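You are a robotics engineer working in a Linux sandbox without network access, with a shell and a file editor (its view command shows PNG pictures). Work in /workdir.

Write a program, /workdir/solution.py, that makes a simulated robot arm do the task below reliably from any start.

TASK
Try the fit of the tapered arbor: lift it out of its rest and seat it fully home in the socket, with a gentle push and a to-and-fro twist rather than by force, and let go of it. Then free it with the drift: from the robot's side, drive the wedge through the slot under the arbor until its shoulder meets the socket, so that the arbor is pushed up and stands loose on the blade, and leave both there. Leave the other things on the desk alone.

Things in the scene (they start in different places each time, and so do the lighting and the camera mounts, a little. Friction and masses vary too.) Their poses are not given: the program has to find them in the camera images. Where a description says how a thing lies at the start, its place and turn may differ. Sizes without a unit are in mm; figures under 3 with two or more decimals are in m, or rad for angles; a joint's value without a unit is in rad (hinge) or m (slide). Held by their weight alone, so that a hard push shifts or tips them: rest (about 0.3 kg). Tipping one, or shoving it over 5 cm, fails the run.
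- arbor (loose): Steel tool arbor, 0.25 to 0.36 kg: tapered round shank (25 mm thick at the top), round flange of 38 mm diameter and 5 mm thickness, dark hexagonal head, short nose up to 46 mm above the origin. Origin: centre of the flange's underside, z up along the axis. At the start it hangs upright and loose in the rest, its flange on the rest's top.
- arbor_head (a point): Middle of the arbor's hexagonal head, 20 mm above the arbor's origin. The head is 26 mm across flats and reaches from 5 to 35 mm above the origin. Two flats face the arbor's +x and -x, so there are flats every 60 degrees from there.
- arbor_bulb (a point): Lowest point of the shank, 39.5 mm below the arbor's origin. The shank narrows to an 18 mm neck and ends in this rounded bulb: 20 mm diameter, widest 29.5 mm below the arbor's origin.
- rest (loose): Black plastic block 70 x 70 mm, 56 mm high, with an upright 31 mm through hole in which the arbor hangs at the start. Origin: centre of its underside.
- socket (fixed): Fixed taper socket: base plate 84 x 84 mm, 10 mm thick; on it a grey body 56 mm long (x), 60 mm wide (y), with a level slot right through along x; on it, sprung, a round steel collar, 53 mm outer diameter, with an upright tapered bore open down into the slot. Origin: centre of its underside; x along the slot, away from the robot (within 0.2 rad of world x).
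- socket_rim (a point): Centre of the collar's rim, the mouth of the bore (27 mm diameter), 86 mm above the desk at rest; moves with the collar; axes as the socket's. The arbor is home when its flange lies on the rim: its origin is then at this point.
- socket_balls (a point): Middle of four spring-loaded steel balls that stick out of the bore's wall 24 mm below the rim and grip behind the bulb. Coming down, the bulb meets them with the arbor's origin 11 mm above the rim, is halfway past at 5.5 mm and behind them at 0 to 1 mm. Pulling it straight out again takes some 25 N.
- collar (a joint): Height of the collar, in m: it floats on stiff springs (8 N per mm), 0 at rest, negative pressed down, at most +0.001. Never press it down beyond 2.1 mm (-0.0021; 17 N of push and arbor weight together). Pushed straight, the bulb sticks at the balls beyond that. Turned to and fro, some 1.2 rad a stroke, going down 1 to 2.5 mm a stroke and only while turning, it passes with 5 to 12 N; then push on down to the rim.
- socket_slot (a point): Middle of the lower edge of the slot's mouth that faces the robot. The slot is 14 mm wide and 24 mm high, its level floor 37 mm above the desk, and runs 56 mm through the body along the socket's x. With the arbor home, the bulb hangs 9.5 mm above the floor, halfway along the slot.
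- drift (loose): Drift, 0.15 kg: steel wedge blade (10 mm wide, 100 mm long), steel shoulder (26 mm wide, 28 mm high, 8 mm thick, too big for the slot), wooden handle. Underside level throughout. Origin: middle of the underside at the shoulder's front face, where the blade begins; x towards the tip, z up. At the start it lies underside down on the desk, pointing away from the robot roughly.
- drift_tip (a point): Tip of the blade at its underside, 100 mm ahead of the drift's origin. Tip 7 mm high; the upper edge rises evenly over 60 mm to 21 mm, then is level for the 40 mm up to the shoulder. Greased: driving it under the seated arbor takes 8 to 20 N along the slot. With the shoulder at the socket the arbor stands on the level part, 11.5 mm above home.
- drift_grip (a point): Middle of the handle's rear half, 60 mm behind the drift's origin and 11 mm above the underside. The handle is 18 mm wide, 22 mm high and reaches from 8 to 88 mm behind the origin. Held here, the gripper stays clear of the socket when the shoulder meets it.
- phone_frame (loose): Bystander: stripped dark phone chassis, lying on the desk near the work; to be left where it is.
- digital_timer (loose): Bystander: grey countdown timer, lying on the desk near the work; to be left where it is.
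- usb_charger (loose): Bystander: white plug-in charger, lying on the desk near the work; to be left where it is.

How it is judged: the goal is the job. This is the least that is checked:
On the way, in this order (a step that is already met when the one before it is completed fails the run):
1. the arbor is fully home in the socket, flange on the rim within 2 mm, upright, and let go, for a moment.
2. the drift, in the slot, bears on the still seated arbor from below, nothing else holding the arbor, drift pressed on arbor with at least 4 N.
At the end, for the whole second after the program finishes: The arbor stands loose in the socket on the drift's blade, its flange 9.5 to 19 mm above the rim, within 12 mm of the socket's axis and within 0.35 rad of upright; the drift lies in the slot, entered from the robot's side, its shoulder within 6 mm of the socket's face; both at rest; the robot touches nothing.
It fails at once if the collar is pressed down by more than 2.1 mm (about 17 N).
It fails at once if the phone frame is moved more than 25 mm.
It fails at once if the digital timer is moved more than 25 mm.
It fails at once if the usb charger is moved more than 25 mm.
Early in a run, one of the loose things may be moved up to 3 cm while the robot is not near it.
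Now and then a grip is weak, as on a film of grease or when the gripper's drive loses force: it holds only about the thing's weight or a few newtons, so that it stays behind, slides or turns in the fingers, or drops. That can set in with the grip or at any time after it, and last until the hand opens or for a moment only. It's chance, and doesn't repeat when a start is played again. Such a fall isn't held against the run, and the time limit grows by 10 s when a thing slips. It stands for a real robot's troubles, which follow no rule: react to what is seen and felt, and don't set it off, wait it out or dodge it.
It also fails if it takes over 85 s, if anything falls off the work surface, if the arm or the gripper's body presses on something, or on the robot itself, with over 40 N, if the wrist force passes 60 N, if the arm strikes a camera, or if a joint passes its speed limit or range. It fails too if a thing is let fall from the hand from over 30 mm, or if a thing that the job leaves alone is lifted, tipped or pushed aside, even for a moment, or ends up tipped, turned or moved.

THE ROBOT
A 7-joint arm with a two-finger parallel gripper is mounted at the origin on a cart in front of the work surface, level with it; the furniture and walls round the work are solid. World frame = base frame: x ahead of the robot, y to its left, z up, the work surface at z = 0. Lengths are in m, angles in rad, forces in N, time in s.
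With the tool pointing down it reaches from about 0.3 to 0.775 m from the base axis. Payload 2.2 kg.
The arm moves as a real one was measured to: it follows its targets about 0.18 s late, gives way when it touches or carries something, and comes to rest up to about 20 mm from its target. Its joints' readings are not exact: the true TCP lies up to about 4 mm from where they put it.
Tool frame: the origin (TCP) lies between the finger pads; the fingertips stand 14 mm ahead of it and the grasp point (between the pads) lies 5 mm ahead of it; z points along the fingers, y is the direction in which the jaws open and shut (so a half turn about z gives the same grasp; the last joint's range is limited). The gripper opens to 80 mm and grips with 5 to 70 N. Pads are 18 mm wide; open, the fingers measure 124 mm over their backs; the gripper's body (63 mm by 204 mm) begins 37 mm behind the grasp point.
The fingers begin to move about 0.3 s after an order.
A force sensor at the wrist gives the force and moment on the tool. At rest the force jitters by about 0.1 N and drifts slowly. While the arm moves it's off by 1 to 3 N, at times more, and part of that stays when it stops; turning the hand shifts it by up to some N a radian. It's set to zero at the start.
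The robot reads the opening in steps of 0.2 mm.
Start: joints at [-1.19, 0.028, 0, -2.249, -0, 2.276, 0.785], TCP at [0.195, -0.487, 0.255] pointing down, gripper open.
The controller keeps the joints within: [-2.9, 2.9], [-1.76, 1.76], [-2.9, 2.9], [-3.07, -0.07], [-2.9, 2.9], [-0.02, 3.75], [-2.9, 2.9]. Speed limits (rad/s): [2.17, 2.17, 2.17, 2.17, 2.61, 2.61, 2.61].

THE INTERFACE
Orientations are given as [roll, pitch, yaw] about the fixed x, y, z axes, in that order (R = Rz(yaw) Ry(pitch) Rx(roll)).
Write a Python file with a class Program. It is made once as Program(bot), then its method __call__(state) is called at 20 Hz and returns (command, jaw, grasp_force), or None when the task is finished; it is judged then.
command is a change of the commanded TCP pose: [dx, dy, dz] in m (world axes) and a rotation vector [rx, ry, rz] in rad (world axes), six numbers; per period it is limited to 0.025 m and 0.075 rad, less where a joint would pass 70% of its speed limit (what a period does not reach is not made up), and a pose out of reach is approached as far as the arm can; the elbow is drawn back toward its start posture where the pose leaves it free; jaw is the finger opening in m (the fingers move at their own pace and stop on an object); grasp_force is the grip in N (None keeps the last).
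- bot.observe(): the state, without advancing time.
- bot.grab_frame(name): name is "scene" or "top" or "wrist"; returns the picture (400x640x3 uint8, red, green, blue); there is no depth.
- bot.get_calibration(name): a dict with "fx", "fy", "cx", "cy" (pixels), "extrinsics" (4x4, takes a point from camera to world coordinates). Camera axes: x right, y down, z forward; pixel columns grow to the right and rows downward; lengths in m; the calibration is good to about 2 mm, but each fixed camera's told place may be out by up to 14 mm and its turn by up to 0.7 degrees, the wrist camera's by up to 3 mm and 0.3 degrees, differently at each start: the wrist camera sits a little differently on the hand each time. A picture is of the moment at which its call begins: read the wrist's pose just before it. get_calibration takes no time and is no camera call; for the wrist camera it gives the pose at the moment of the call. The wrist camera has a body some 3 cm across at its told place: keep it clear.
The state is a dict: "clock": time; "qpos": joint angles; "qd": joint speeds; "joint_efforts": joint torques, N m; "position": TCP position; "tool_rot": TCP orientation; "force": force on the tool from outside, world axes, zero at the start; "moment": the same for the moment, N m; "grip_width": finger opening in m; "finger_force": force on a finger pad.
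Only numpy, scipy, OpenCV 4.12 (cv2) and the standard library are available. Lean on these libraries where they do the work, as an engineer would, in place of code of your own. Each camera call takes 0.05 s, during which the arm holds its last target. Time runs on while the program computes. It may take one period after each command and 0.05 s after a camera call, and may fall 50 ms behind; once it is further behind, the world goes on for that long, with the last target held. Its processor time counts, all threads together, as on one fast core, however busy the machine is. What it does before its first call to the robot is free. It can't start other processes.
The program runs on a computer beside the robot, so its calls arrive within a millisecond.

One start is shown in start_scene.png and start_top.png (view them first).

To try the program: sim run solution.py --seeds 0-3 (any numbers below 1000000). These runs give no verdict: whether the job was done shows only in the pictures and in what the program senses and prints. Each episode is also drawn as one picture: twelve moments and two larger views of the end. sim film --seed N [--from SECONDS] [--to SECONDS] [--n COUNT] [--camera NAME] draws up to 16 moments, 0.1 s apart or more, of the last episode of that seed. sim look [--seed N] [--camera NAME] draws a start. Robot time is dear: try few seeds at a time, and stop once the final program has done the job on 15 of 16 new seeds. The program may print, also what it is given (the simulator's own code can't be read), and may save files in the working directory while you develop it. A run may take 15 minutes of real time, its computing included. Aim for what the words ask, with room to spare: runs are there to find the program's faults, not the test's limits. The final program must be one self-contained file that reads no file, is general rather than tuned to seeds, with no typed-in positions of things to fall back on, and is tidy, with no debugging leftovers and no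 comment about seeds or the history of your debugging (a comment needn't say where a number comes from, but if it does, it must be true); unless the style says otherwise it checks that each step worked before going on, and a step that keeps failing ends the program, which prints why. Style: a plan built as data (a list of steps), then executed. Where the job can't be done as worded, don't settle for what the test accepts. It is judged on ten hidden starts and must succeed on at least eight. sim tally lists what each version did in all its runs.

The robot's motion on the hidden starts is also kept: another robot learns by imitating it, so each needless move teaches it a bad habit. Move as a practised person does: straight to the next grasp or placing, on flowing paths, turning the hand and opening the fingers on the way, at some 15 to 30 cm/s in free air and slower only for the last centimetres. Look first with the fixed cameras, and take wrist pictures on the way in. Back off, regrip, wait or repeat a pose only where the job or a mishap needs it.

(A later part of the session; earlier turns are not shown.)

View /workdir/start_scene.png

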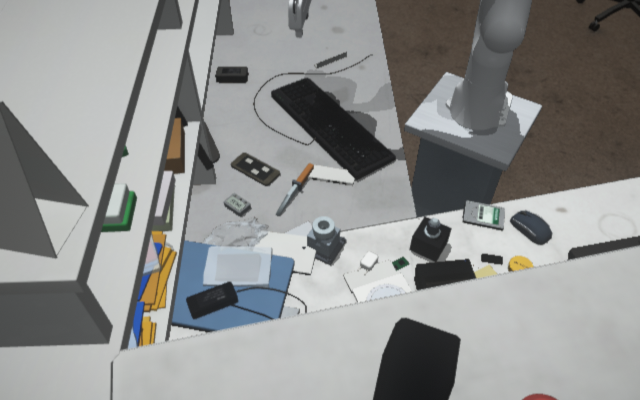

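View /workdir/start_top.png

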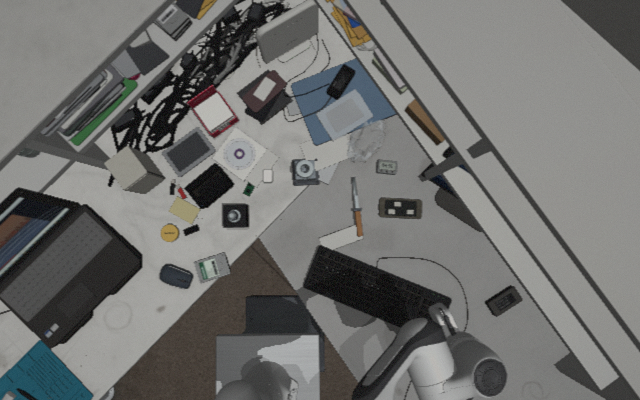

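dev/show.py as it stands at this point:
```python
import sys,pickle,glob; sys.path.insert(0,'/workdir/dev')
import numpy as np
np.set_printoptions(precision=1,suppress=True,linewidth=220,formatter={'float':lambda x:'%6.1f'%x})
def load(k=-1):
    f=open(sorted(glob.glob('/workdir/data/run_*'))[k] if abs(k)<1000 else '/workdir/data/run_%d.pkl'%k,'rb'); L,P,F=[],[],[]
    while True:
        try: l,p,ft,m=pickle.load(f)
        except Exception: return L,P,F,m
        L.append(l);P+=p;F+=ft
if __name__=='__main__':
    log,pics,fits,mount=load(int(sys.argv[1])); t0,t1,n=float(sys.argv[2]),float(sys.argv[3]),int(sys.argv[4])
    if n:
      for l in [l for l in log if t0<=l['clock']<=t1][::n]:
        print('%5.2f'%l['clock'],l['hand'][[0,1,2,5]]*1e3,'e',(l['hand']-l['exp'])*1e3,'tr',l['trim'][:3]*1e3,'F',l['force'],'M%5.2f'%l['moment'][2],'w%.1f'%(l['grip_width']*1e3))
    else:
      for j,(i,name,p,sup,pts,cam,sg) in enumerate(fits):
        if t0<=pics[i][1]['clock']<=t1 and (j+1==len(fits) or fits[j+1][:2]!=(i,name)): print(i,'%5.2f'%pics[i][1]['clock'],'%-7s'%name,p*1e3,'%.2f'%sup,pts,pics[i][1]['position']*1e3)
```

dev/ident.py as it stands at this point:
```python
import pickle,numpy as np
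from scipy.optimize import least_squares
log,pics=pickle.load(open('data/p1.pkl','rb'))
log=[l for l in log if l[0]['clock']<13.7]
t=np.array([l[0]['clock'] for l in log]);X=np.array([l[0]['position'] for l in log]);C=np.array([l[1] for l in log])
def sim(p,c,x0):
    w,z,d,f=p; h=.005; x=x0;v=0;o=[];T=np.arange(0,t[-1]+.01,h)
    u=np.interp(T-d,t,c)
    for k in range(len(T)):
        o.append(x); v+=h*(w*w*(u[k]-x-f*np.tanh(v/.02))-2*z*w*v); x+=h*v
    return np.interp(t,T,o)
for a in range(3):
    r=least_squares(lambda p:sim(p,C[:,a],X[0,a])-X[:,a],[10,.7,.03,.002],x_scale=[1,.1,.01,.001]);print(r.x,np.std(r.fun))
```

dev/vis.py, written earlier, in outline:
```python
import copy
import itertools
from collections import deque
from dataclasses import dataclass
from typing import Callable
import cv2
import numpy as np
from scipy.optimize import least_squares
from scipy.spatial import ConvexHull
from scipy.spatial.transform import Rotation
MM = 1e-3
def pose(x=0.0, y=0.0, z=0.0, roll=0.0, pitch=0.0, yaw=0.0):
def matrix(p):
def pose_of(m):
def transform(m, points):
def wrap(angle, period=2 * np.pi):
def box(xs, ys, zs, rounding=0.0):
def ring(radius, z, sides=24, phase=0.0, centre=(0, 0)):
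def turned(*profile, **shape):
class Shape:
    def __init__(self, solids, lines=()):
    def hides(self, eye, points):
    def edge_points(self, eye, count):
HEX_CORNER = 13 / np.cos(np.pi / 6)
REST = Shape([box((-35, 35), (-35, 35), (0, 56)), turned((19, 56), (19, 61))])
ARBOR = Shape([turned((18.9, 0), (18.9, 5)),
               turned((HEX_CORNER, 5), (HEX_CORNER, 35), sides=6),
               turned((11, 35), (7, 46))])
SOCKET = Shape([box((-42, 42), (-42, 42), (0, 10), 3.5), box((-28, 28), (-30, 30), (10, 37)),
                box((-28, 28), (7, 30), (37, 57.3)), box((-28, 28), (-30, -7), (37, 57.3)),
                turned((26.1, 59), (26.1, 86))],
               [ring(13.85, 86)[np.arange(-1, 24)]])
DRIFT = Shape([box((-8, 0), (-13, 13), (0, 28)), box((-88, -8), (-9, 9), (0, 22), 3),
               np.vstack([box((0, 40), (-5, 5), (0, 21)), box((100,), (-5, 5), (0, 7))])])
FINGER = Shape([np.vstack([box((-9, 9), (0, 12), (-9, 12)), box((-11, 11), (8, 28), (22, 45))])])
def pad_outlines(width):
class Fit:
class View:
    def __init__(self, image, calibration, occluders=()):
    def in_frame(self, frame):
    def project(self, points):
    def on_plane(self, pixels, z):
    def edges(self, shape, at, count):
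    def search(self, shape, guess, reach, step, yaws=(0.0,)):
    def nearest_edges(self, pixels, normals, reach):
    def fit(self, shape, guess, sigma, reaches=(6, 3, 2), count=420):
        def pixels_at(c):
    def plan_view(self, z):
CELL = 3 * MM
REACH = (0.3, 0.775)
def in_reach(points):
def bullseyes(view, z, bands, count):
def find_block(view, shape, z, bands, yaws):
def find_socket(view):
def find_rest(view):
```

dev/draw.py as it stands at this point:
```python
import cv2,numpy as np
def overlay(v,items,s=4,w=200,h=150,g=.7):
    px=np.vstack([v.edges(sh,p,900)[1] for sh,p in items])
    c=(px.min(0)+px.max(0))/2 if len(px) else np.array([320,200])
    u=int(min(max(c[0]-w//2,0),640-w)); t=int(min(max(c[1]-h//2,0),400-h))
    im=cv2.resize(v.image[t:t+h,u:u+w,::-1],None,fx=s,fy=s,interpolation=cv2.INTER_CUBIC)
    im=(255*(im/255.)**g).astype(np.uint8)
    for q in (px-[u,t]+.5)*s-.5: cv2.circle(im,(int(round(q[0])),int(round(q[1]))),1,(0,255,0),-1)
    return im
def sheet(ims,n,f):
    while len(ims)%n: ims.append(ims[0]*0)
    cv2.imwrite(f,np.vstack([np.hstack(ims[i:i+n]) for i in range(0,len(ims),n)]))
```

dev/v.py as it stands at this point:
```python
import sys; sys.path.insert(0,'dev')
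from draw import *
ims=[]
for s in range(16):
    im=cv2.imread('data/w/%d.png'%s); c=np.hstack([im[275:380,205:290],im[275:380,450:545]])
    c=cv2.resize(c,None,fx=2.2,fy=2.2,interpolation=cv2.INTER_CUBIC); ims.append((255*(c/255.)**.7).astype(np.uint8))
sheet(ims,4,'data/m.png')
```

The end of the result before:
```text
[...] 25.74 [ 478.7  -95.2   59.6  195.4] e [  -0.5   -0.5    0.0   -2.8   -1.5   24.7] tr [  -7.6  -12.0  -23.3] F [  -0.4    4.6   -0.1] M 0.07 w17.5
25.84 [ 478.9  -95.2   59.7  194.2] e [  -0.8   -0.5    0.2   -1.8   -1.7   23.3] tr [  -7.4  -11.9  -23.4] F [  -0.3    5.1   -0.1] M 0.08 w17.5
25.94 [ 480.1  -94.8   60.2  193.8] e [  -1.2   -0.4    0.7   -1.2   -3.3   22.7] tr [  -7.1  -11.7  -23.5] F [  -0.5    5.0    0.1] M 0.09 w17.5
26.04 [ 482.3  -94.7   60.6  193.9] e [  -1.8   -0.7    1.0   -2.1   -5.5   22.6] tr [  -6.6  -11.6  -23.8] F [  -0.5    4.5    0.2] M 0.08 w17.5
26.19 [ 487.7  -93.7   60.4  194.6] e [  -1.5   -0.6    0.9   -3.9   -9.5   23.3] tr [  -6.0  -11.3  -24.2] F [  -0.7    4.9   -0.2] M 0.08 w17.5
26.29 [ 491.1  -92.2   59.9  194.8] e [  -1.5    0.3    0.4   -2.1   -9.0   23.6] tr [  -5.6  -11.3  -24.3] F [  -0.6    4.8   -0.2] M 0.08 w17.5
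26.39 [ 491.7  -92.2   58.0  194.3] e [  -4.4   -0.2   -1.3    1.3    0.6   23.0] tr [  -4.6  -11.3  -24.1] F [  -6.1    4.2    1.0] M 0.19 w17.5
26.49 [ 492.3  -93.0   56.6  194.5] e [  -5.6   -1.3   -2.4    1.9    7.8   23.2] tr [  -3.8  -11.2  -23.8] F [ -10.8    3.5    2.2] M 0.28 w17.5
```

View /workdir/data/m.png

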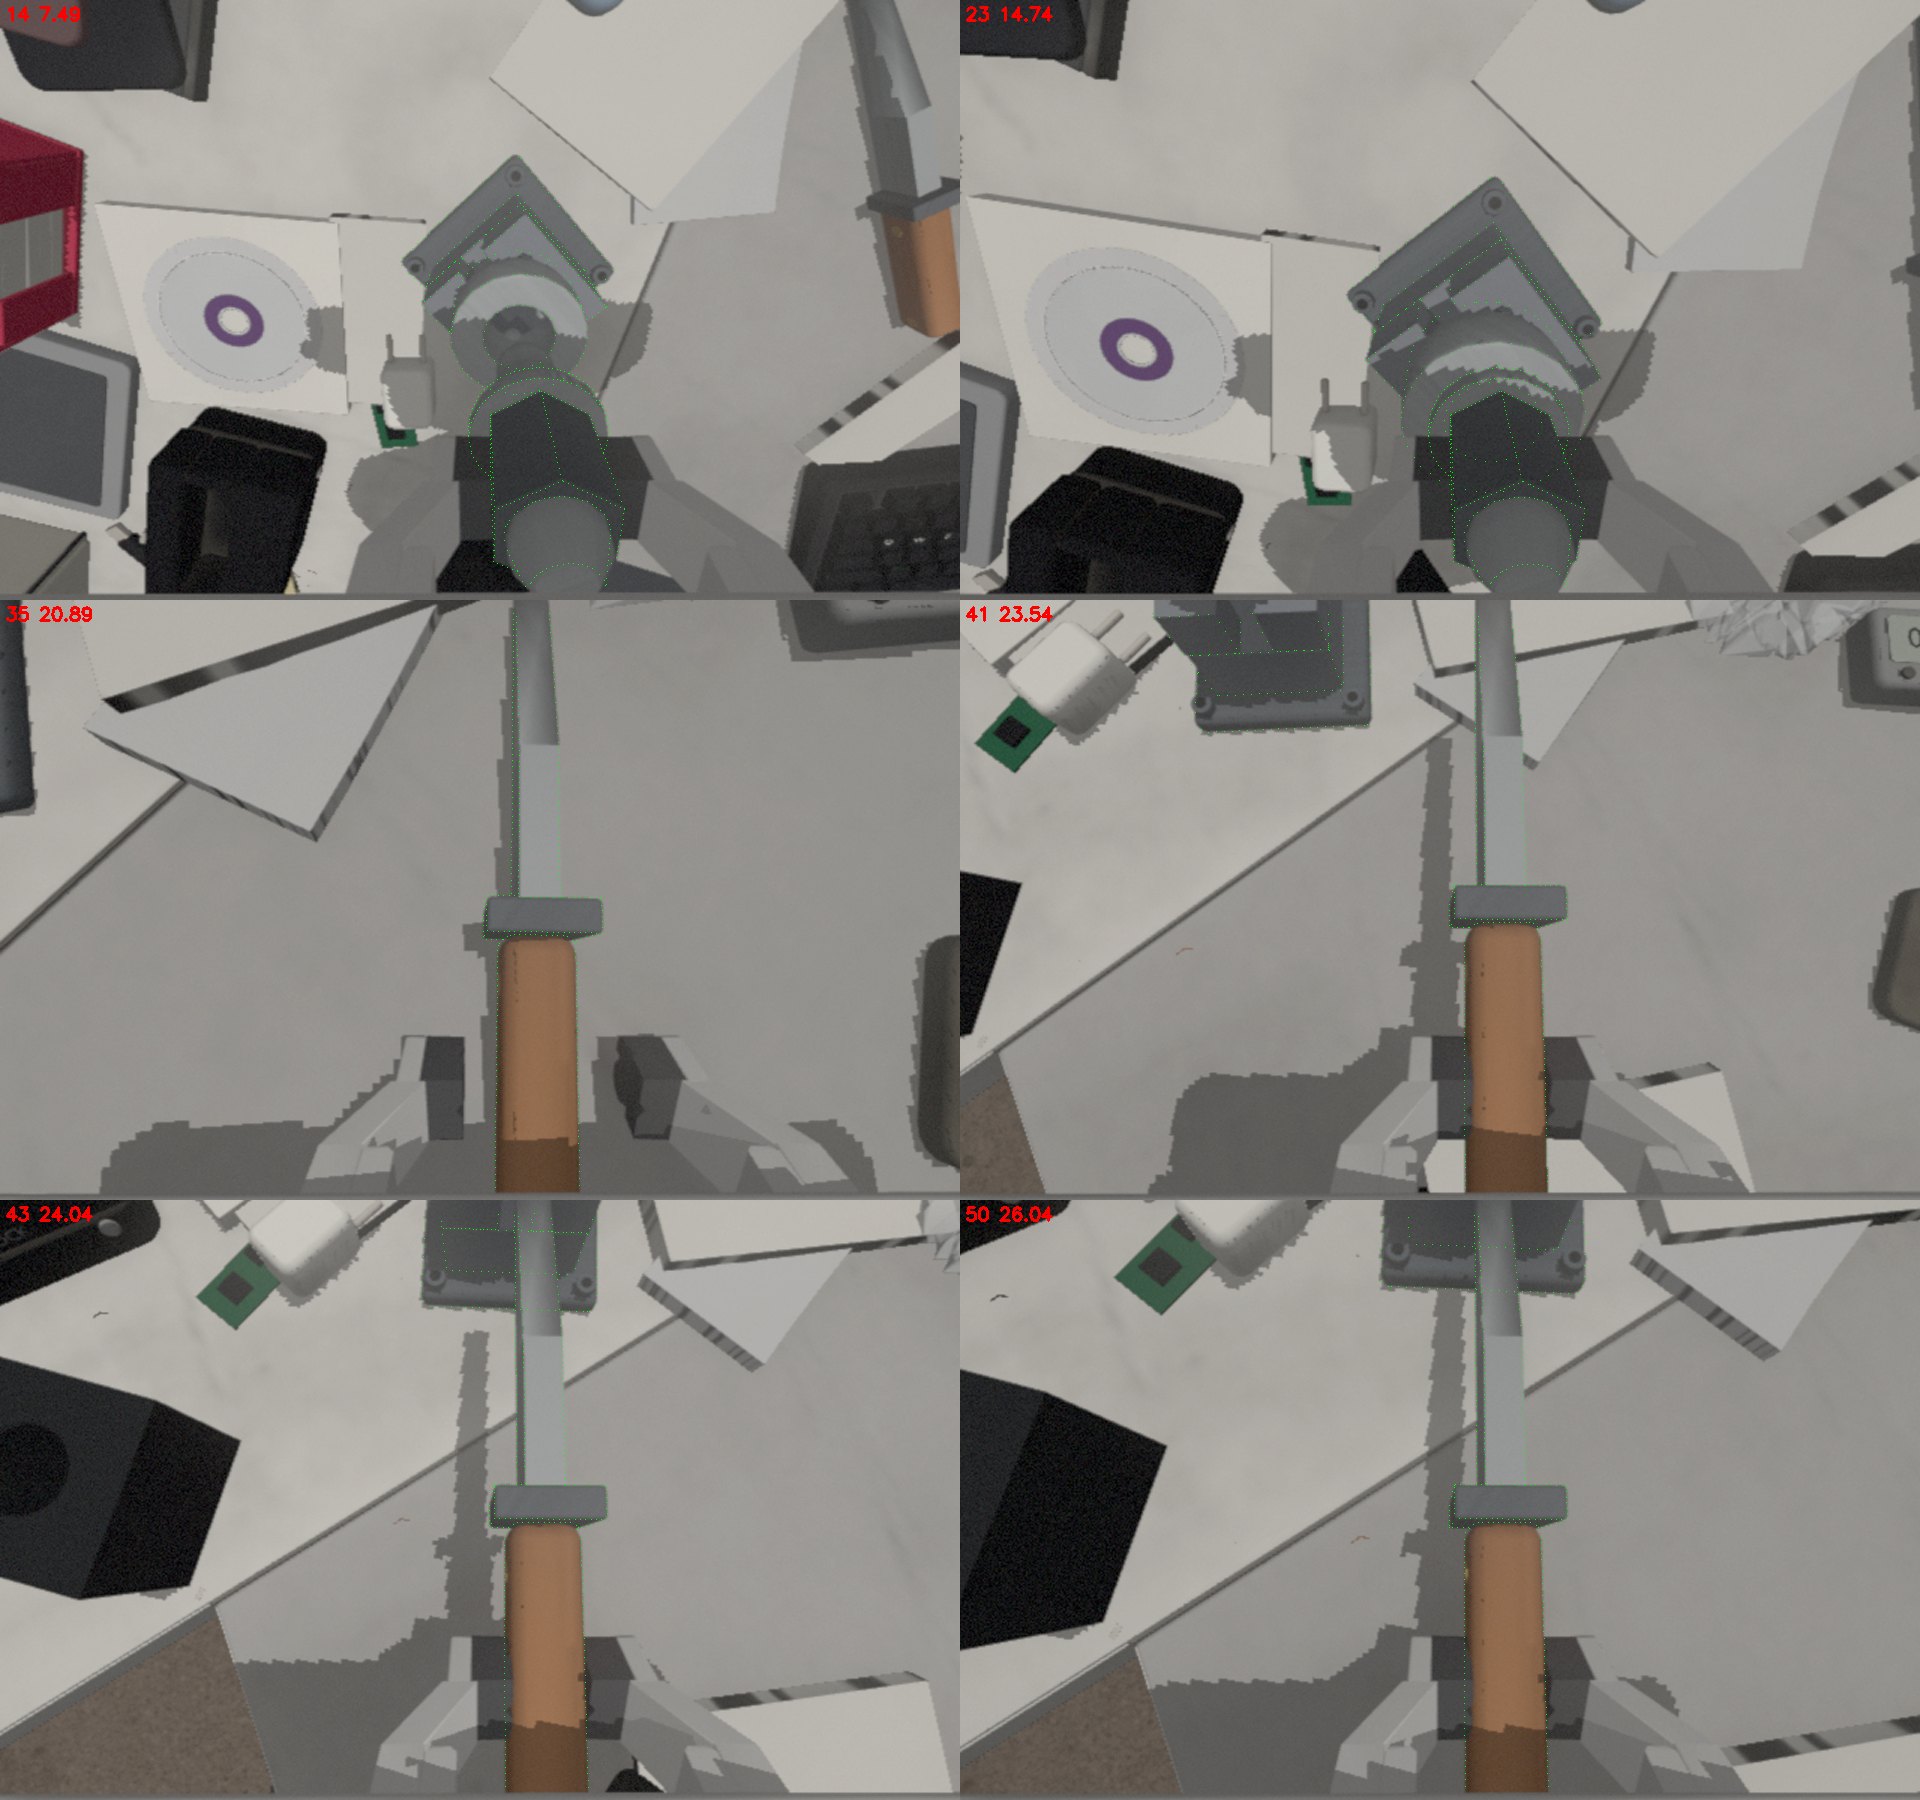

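```bash
cd /workdir; cat > dev/ident.py <<'E'
import sys; sys.path.insert(0,'dev')
from show import *
from scipy.optimize import least_squares
np.set_printoptions(formatter={'float':lambda x:'%7.3f'%x})
log=load(-1)[0]
t=np.array([l['clock'] for l in log]);X=np.array([l['hand'] for l in log]);C=np.array([l['cmd'] for l in log])
def sim(p,a,m):
    w,z,d,f,off,b=p; h=.0025; tt=t[m]; x=X[m,a][0];v=np.gradient(X[:,a],t)[m][0];o=[];T=np.arange(tt[0],tt[-1]+.01,h)
    ts=np.c_[t,t+.05].ravel()+np.tile([0,-1e-4],len(t)); cs=np.c_[np.r_[C[0,a],C[:-1,a]],C[:,a]].ravel()
    u=np.interp(T-d+.025,ts,cs)+off
    for k in range(len(T)):
        o.append(x); v+=h*(w*w*(u[k]-x-f*np.tanh(v/.01))-2*z*w*v); x+=h*v
    return np.interp(tt,T,o)
for t0,t1 in ((.3,2.2),(3.2,4.8),(6,8.4),(19.3,22),(23.8,26.2)):
  m=(t>t0)&(t<t1)
  for a in range(6):
    r=least_squares(lambda p:sim(p,a,m)-X[m,a],[10,.8,.03,.002,np.mean(X[m,a]-C[m,a]),0],x_scale=[1,.1,.01,.001,.001,1],bounds=([2,.1,0,0,-1,-1],[40,4,.2,.05,1,1]));print(t0,a,r.x[:5]*[1,1,1,1e3,1e3],'%.2f'%(np.std(r.fun)*1e3))
for l in log[::12]: print('%.2f'%l['clock'],(l['cmd']-l['hand'])*1e3,l['qd'])
E
python3 dev/ident.py
```

```text
0.3 0 [  9.178   0.320   0.088   0.000  -0.342] 2.21
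0.3 1 [  6.290   0.565   0.023   0.000  -4.281] 1.50
0.3 2 [  2.000   1.578   0.115   0.000 -60.688] 1.50
0.3 3 [  4.014   0.100   0.000   2.644  -5.040] 2.13
0.3 4 [  6.676   1.021   0.149   0.000  13.662] 4.18
0.3 5 [  3.756   0.561   0.000   0.000  47.558] 8.54
3.2 0 [ 18.334   4.000   0.175   5.195 -13.077] 0.80
3.2 1 [  9.368   0.524   0.101   0.000 -14.871] 0.42
3.2 2 [  9.293   0.611   0.085   3.735   1.213] 0.45
3.2 3 [ 29.610   0.268   0.048  17.326 -10.820] 0.98
3.2 4 [ 27.226   0.255   0.200  12.106  -0.789] 1.53
3.2 5 [ 32.594   1.507   0.160   0.000  44.057] 2.37
6 0 [ 11.841   0.847   0.091   5.225 -11.868] 0.71
6 1 [  8.970   0.540   0.089   0.912 -13.885] 0.71
6 2 [  7.885   0.405   0.069   0.000  -2.067] 1.86
6 3 [ 28.994   0.175   0.173   9.790 -14.015] 1.73
6 4 [  6.156   0.100   0.048  16.499  -8.524] 2.51
6 5 [ 13.628   0.100   0.067   5.765  23.028] 5.14
19.3 0 [ 14.230   0.650   0.143  10.052  16.737] 0.99
19.3 1 [  7.512   0.410   0.046   7.510  15.742] 1.54
19.3 2 [  7.291   0.607   0.051   6.666  18.098] 0.80
19.3 3 [ 16.770   0.918   0.100   1.096 -35.379] 2.60
19.3 4 [  4.774   2.606   0.200   0.000  57.562] 1.87
19.3 5 [ 33.416   0.789   0.196  12.007 145.146] 1.85
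23.8 0 [  5.579   0.100   0.065   6.348   9.880] 1.37
23.8 1 [  8.499   0.481   0.113   0.447  12.284] 0.88
23.8 2 [  6.438   0.613   0.030   0.710  23.681] 0.48
23.8 3 [  7.199   0.100   0.015  20.785 -27.838] 3.10
23.8 4 [ 24.067   3.948   0.000  18.272  63.716] 3.51
23.8 5 [  5.043   0.252   0.000   0.936 150.638] 1.90
0.00 [ -0.000   0.000   0.000   0.000   0.000   0.000] [ -0.002   0.000   0.003   0.002   0.001   0.002   0.001]
0.87 [ 12.825  58.208  -2.222   2.840 -33.144 125.178] [  0.313  -0.457   0.209  -0.621  -0.002   0.201   0.000]
1.47 [ 24.518  60.182  -7.203   6.804 -23.104 126.110] [  0.356  -0.198   0.174  -0.309   0.119   0.167  -0.031]
2.07 [ 26.400  51.418 -13.855   7.779   0.560  91.704] [  0.474   0.050   0.285  -0.029   0.008   0.143   0.254]
2.89 [ 56.557  53.760 -23.097  27.779  22.830 -195.399] [  0.382   0.671   0.230   0.580  -0.636   0.023   1.552]
3.64 [ 17.095  22.569 -24.783  -0.490  -9.173 -51.114] [  0.187   0.258  -0.236   0.036  -0.140   0.227   0.124]
4.34 [ 14.916  13.532  -1.856   6.188  -5.474 -46.711] [  0.122  -0.001  -0.057   0.001   0.002   0.003  -0.000]
4.94 [ 13.938  13.202   3.566  12.457  -2.825 -26.539] [  0.039  -0.000  -0.052   0.004   0.055   0.000  -0.002]
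5.54 [  5.686  13.374  49.139  -2.230  -1.961 -16.672] [  0.014  -0.206  -0.001  -0.004   0.172  -0.186  -0.148]
6.14 [ 65.879 -19.851   1.725   8.869  28.454 -34.767] [ -0.044   0.203  -0.242   0.535   0.028  -0.325  -0.281]
6.84 [ 40.361 -17.922  -1.521  14.892  43.566 -24.214] [ -0.176   0.465  -0.084   0.739   0.071  -0.312  -0.287]
7.59 [ 14.152  13.666  -2.887  25.784 -13.397 -31.458] [  0.001   0.002  -0.012   0.034   0.000   0.036  -0.001]
8.29 [  9.206  15.443  -9.595  14.496  -5.982 -37.604] [  0.019   0.063  -0.015  -0.032  -0.001   0.135   0.002]
8.94 [  9.871  11.972   3.633   7.787  -5.738 267.575] [ -0.002  -0.000   0.003   0.000   0.001   0.001  -0.787]
9.54 [  8.050  12.160   2.538  -1.306   9.233 260.831] [ -0.139   0.015   0.167  -0.004  -0.204  -0.002  -1.338]
10.19 [  7.555  12.485   2.706  -2.143   9.638 -399.057] [  0.257  -0.016  -0.287   0.000   0.259  -0.000   1.232]
10.84 [  7.527   9.694  -1.496   5.167   6.294 120.635] [  0.003   0.001   0.001  -0.001  -0.001   0.000  -0.003]
11.44 [  6.905   9.695  -6.589  -0.753   7.671 341.817] [ -0.177   0.005   0.208   0.001  -0.232   0.002  -1.320]
12.09 [  5.607  10.714 -12.041  -3.890   9.274 -386.851] [  0.206  -0.000  -0.232  -0.001   0.224   0.011   1.117]
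12.69 [  5.595   9.339  -9.786  -2.719   7.585 -59.642] [  0.124   0.003  -0.132   0.001   0.101   0.001   0.806]
13.34 [  5.781   8.587 -11.618  -0.435   7.062 344.762] [ -0.209   0.002   0.240  -0.000  -0.249   0.001  -1.301]
13.99 [  5.104  10.856 -13.570  -3.243   9.758 -350.171] [  0.083  -0.001  -0.103   0.001   0.106   0.024   0.823]
14.59 [  6.279   9.679 -10.519  -7.131  12.656 -275.529] [  0.187   0.020  -0.213  -0.001   0.251   0.012   1.320]
15.24 [  6.828   6.898  -5.400   1.030  14.682 337.469] [ -0.219   0.001   0.248  -0.000  -0.258   0.003  -1.255]
15.84 [  5.484   7.890  -6.738  -0.845  15.627  12.019] [ -0.001   0.002   0.002  -0.001   0.000   0.006  -0.212]
16.44 [  4.784   8.006 -10.164  -2.877  17.911  -7.130] [  0.010   0.000  -0.011  -0.002  -0.000   0.000  -0.011]
17.04 [  3.989   7.661 -14.553  10.056   7.830 -16.386] [  0.015  -0.001  -0.021   0.002   0.010  -0.002  -0.006]
17.69 [  6.771  10.399  44.822   8.499  -2.087 -20.910] [  0.040  -0.065  -0.002   0.000   0.040  -0.001   0.000]
18.29 [-47.506 -13.815  -5.603   2.322 -138.159 -196.942] [ -0.535  -0.424  -0.007  -1.020   0.703   1.075  -0.364]
19.04 [-17.696 -19.739 -23.378  28.238 -132.009 -179.708] [ -0.937   0.376   0.943  -0.141   0.269   0.696  -0.382]
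19.79 [  7.625 -29.976 -48.000  41.484 -85.901 -177.371] [  0.113   0.268  -0.238   0.314  -0.207   0.001   0.112]
20.54 [ -9.784 -29.606 -15.758  27.798 -76.189 -153.742] [  0.011   0.174  -0.010   0.002  -0.182   0.112   0.121]
21.29 [-21.963 -12.671 -14.766  39.874 -43.712 -145.687] [ -0.000  -0.000  -0.012  -0.003  -0.104   0.000   0.110]
21.99 [-21.323 -16.194 -16.090  30.753 -46.577 -143.401] [  0.001  -0.033  -0.031  -0.045  -0.134   0.000   0.125]
22.59 [-20.295 -15.372 -10.548  28.509 -47.797 -142.683] [  0.007  -0.005  -0.029  -0.004  -0.103  -0.001   0.100]
23.24 [-66.492  33.429   4.180  32.229 -41.267 -34.692] [ -0.433  -0.329   0.404  -0.614  -0.273  -0.002  -0.002]
23.99 [-24.295  -2.732 -31.331  -9.641 -85.111 -157.264] [  0.502  -0.020  -0.162  -0.002   0.138   0.204   0.195]
24.74 [ -0.586  -6.460 -20.425  28.129 -87.885 -142.402] [  0.005   0.014  -0.043   0.003  -0.019   0.012  -0.001]
25.49 [ -8.536 -14.427 -24.240  36.288 -78.122 -149.719] [  0.002  -0.000  -0.001   0.003  -0.067  -0.001   0.047]
26.19 [  2.794  -9.887 -25.662  42.320 -60.171 -150.260] [  0.115   0.044  -0.059   0.093  -0.000  -0.015   0.044]
```

```bash
cd /workdir; cat > dev/jac.py <<'E'
import sys; sys.path.insert(0,'dev')
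from show import *; from vis import *
DH=[(0,.333,0),(0,0,-np.pi/2),(0,.316,np.pi/2),(.0825,0,np.pi/2),(-.0825,.384,-np.pi/2),(0,0,np.pi/2),(.088,0,np.pi/2)]
def J(q,p):
    T=np.eye(4);c=[]
    for (a,d,al),t in zip(DH,q):
        T=T@matrix(pose(a,roll=al))@matrix(pose(z=d,yaw=t)); c.append(np.r_[np.cross(T[:3,2],p-T[:3,3]),T[:3,2]])
    return np.array(c).T
log=load(int(sys.argv[1]))[0]; lim=np.array([2.17]*4+[2.61]*3)*.7*.05
for k in range(1,len(log)-4):
    A,B=[matrix(log[i]['cmd'])@matrix(pose(z=.005)) for i in (k-1,k)]
    d=np.r_[B[:3,3]-A[:3,3],Rotation.from_matrix(B[:3,:3]@A[:3,:3].T).as_rotvec()]
    u=np.linalg.pinv(J(log[k+3]['qpos'],log[k+3]['position']))@d/lim
    if abs(u).max()>.85: print('%.2f'%log[k]['clock'],d*1e3,u*100,log[k]['qpos'])
E
python3 dev/jac.py -1; cat > dev/v.py <<'E'
import sys; sys.path.insert(0,'dev')
from show import *; from vis import *; from draw import *
log,pics,fits,m=load(-1); ims=[]
last={i:(p,cam) for i,n,p,s,pt,cam,sg in fits if n=='SOCKET'}
for i in (11,14,23,41,43,50):
    p,cam=last[i]; v=View(pics[i][3],dict(pics[i][2],extrinsics=cam))
    for z in (14,):
        for sx,sy in ((-1,1),(-1,-1)) if i>30 else ((1,1),(1,-1)):
            g=np.stack(np.meshgrid(np.arange(-10,10,.05)+sx*35,np.arange(-10,10,.05)+sy*35,[z],indexing='ij'),-1)[:,:,0]*1e-3
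            o=cv2.remap(v.image,v.project(transform(matrix(p),g)).astype(np.float32),None,cv2.INTER_CUBIC)[:,:,::-1]
            o=np.clip(o*2.,0,255).astype(np.uint8); cv2.circle(o,(200,200),40,(0,255,0)); cv2.circle(o,(200,200),90,(0,255,0)); ims.append(o)
sheet(ims,4,'data/m.png')
sheet([p[3][:,:,::-1] for p in pics[24:30]],2,'data/m2.png')
E
python3 dev/v.py
```

View /workdir/data/m.png

View /workdir/data/m2.png

```text
2.54 [  10.9   21.4   -4.9   -1.6    0.5  -14.8] [  20.6   52.1   44.0   36.2  -28.7   11.3   94.9] [  -0.5   -0.1    0.4   -2.7    0.1    2.6    0.9]
2.64 [  12.3   20.5   -5.2    0.1    1.2  -59.6] [  16.0   62.0   42.5   46.6  -35.2    7.9  144.5] [  -0.5   -0.1    0.4   -2.7    0.1    2.6    0.9]
2.69 [  14.6   19.0   -5.2    0.7    0.5  -39.3] [  20.7   75.5   26.7   63.5  -49.8    1.3  124.6] [  -0.5   -0.1    0.4   -2.7    0.1    2.6    0.9]
2.74 [  15.8   16.7   -5.1    1.9    0.5  -40.3] [  22.4   80.3   15.9   71.5  -52.4   -2.5  119.4] [  -0.5   -0.1    0.4   -2.6    0.1    2.6    0.9]
2.89 [   8.4    6.2   -4.2    9.0    1.3  -64.4] [  13.5   47.2   -3.5   38.8  -14.6    1.5   90.0] [  -0.4   -0.0    0.4   -2.6   -0.0    2.6    1.2]
17.99 [ -12.2  -11.4   -2.7   14.3  -24.3  -34.0] [ -30.4  -45.4   -0.7  -94.2   27.4   65.3   -6.1] [  -0.2    0.6    0.1   -1.7   -0.1    2.3    0.1]
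18.04 [ -13.0  -13.5   -1.0   14.7  -27.6  -38.2] [ -34.8  -49.8   -0.8  -96.6   31.7   66.7  -10.0] [  -0.2    0.6    0.0   -1.7   -0.0    2.3    0.1]
18.49 [ -10.3  -18.0  -13.1    8.9  -47.4  -56.1] [ -89.9   22.5   62.1  -51.0  101.7  106.9  -75.9] [  -0.3    0.4    0.0   -2.1    0.2    2.7    0.0]
18.54 [  -9.8  -20.5   -9.1    5.8  -40.6  -46.4] [-132.8   26.7  101.4  -27.0  106.6   82.0 -102.9] [  -0.3    0.4    0.1   -2.2    0.3    2.7    0.0]
18.59 [ -12.2  -19.5   -8.4    1.8  -31.7  -36.9] [-139.3   22.8  106.0  -28.8   93.4   71.2 -103.2] [  -0.3    0.4    0.1   -2.2    0.3    2.8    0.0]
18.64 [ -14.3  -18.0   -8.5   -0.7  -27.2  -35.6] [-145.9   22.1  113.8  -33.4   87.5   71.2 -100.6] [  -0.4    0.4    0.1   -2.2    0.3    2.8   -0.0]
18.74 [ -15.3  -13.3  -13.7   -2.3  -44.5  -59.1] [-196.8   50.3  187.3  -43.7  126.7  129.6 -118.7] [  -0.4    0.4    0.2   -2.3    0.5    3.0   -0.1]
18.79 [  -1.0    5.4   -4.7   -0.8  -27.5  -29.9] [ -87.3   37.8  116.6  -16.0   52.1   82.3  -30.9] [  -0.5    0.4    0.2   -2.3    0.5    3.0   -0.2]
18.84 [  -3.6    0.5   -5.5   -1.1  -19.7  -18.8] [-100.0   40.6  108.6  -14.5   29.3   67.0  -35.4] [  -0.5    0.4    0.3   -2.3    0.6    3.0   -0.2]
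23.14 [ -16.5   16.8    2.1    1.1    4.1   42.3] [ -70.1  -33.9   66.7  -93.4  -29.9   18.7  -15.6] [  -0.9    0.6    0.5   -2.3    0.1    3.3    0.1]
23.64 [   4.1   17.1   -7.5    0.9    6.0    1.7] [ 136.7    7.5  -72.1    0.6   43.1   31.4    8.3] [  -1.2    0.5    0.8   -2.6   -0.0    3.3    0.1]
```

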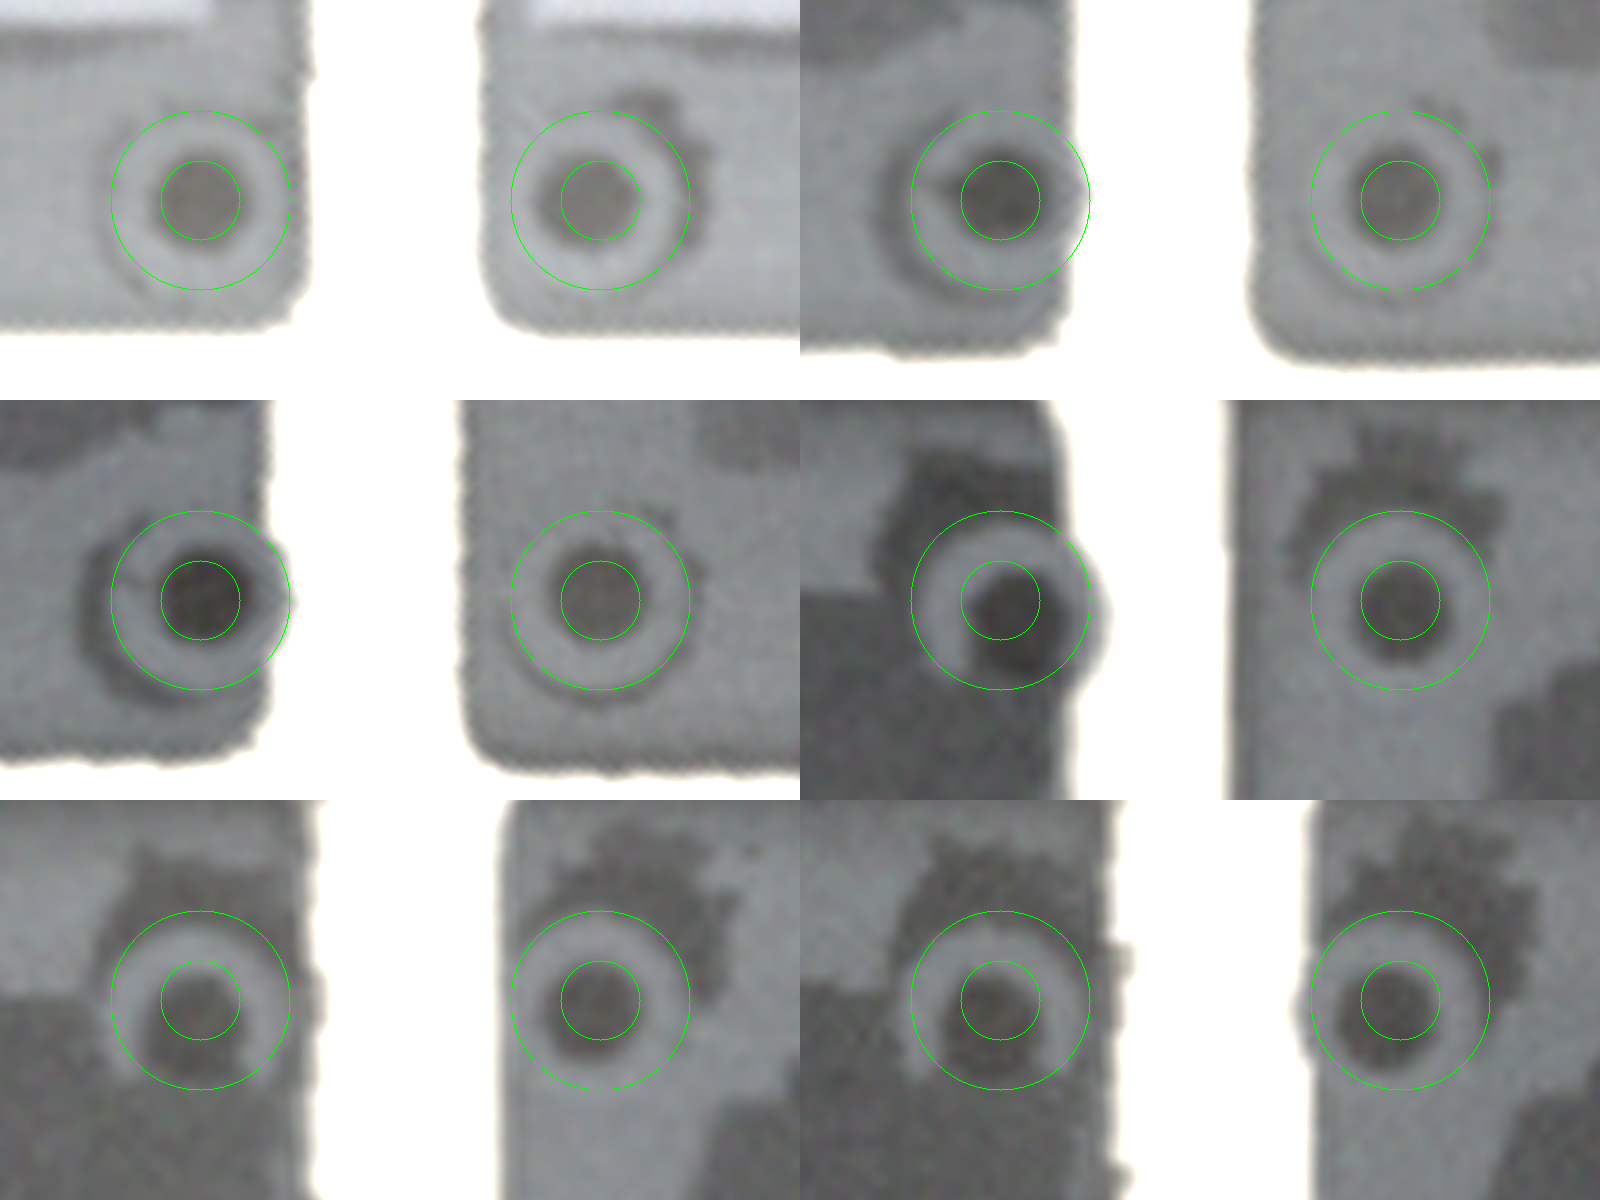

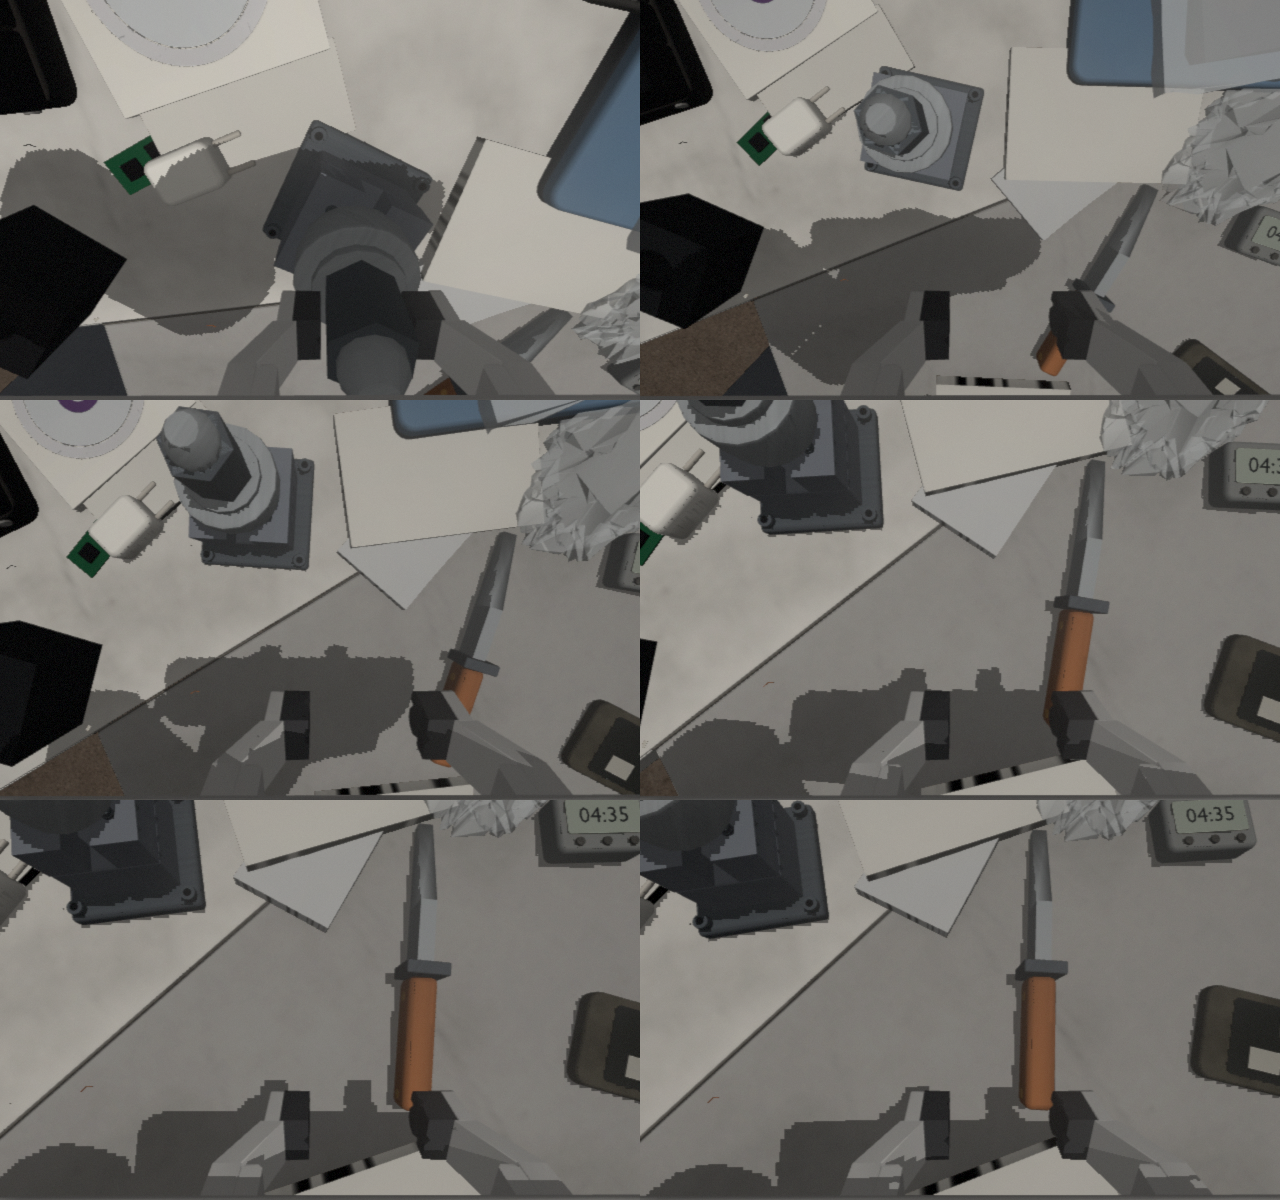

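```bash
cd /workdir; cat > dev/ik.py <<'E'
import sys; sys.path.insert(0,'dev')
from show import *; from vis import *
np.set_printoptions(formatter={'float':lambda x:'%6.2f'%x})
DH=[(0,.333,0),(0,0,-np.pi/2),(0,.316,np.pi/2),(.0825,0,np.pi/2),(-.0825,.384,-np.pi/2),(0,0,np.pi/2),(.088,0,np.pi/2)]
def fk(q):
    T=np.eye(4);Ts=[]
    for (a,d,al),t in zip(DH,q):
        T=T@matrix(pose(a,roll=al))@matrix(pose(z=d,yaw=t)); Ts.append(T)
    T=T@matrix(pose(z=.107+.1034,yaw=-np.pi/4))@matrix(pose(roll=np.pi))
    return T,np.array([np.r_[np.cross(A[:3,2],T[:3,3]-A[:3,3]),A[:3,2]] for A in Ts]).T
q0=np.array([-1.19,.028,0,-2.249,0,2.276,.785])
def ik(p,q,null=.02,n=300):
    G=matrix(p)
    for i in range(n):
        T,J=fk(q); e=np.r_[G[:3,3]-T[:3,3],Rotation.from_matrix(G[:3,:3]@T[:3,:3].T).as_rotvec()]; P=np.linalg.pinv(J)
        q=q+.3*P@e+null*(np.eye(7)-P@J)@(q0-q)
    return q,np.linalg.svd(J)[1][-1]
if __name__=='__main__':
  l=load(-1)[0][-1]; print(pose_of(fk(l['qpos'])[0])*1e3,l['hand']*1e3,l['qpos'],ik(l['hand'],l['qpos'])[0])
  for tilt,g in ((.52,.045),(.42,.05),(.35,.058)):
    for sx,sy,yaw in ((.57,-.02,0),(.57,-.1,.2),(.57,-.1,-.2),(.62,-.05,0),(.58,-.19,.2)):
        d=.028+.1+g+.025
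        print(tilt,sx,sy,yaw,*ik(pose(sx-d*np.cos(yaw),sy-d*np.sin(yaw),.06,0,-tilt,yaw),l['qpos']))
E
python3 dev/ik.py
```

```text
[492.16 -93.01  56.82 -10.45 -501.78 194.47] [492.25 -93.00  56.64 -10.45 -501.78 194.47] [ -0.79   0.53   0.52  -2.60  -0.03   3.50   0.23] [ -0.68   0.50   0.35  -2.59  -0.28   3.51   0.48]
0.52 0.57 -0.02 0 [ -0.43   0.43   0.37  -2.97   0.12   3.90   0.54] 0.13532565290226575
0.52 0.57 -0.1 0.2 [ -1.05   0.43   0.37  -2.84  -0.57   3.63   0.41] 0.09349172929384439
0.52 0.57 -0.1 -0.2 [ -0.44   0.42   0.33  -2.94   0.22   3.88   0.61] 0.1453898468176596
0.52 0.62 -0.05 0 [ -0.48   0.43   0.33  -2.83   0.05   3.76   0.52] 0.151609296038788
0.52 0.58 -0.19 0.2 [ -1.52   0.55   0.63  -2.66  -0.76   3.39   0.35] 0.08013302106543989
0.42 0.57 -0.02 0 [ -0.41   0.33   0.37  -2.97   0.15   3.71   0.55] 0.12811558537368473
0.42 0.57 -0.1 0.2 [ -1.05   0.36   0.40  -2.84  -0.55   3.50   0.44] 0.07491698547666734
0.42 0.57 -0.1 -0.2 [ -0.42   0.33   0.32  -2.95   0.25   3.70   0.61] 0.14358970184118855
0.42 0.62 -0.05 0 [ -0.44   0.36   0.30  -2.83   0.07   3.59   0.54] 0.1384048559526796
0.42 0.58 -0.19 0.2 [ -1.50   0.49   0.66  -2.67  -0.63   3.28   0.30] 0.07974091239778013
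0.35 0.57 -0.02 0 [ -0.40   0.27   0.36  -2.98   0.17   3.59   0.55] 0.11846057681667851
0.35 0.57 -0.1 0.2 [ -1.07   0.32   0.43  -2.84  -0.54   3.40   0.46] 0.06136899789092126
0.35 0.57 -0.1 -0.2 [ -0.40   0.28   0.31  -2.95   0.27   3.58   0.61] 0.1351392508718298
0.35 0.62 -0.05 0 [ -0.40   0.31   0.27  -2.83   0.08   3.48   0.55] 0.12507301602337914
0.35 0.58 -0.19 0.2 [ -1.48   0.44   0.67  -2.68  -0.55   3.21   0.25] 0.07772942074190338
```

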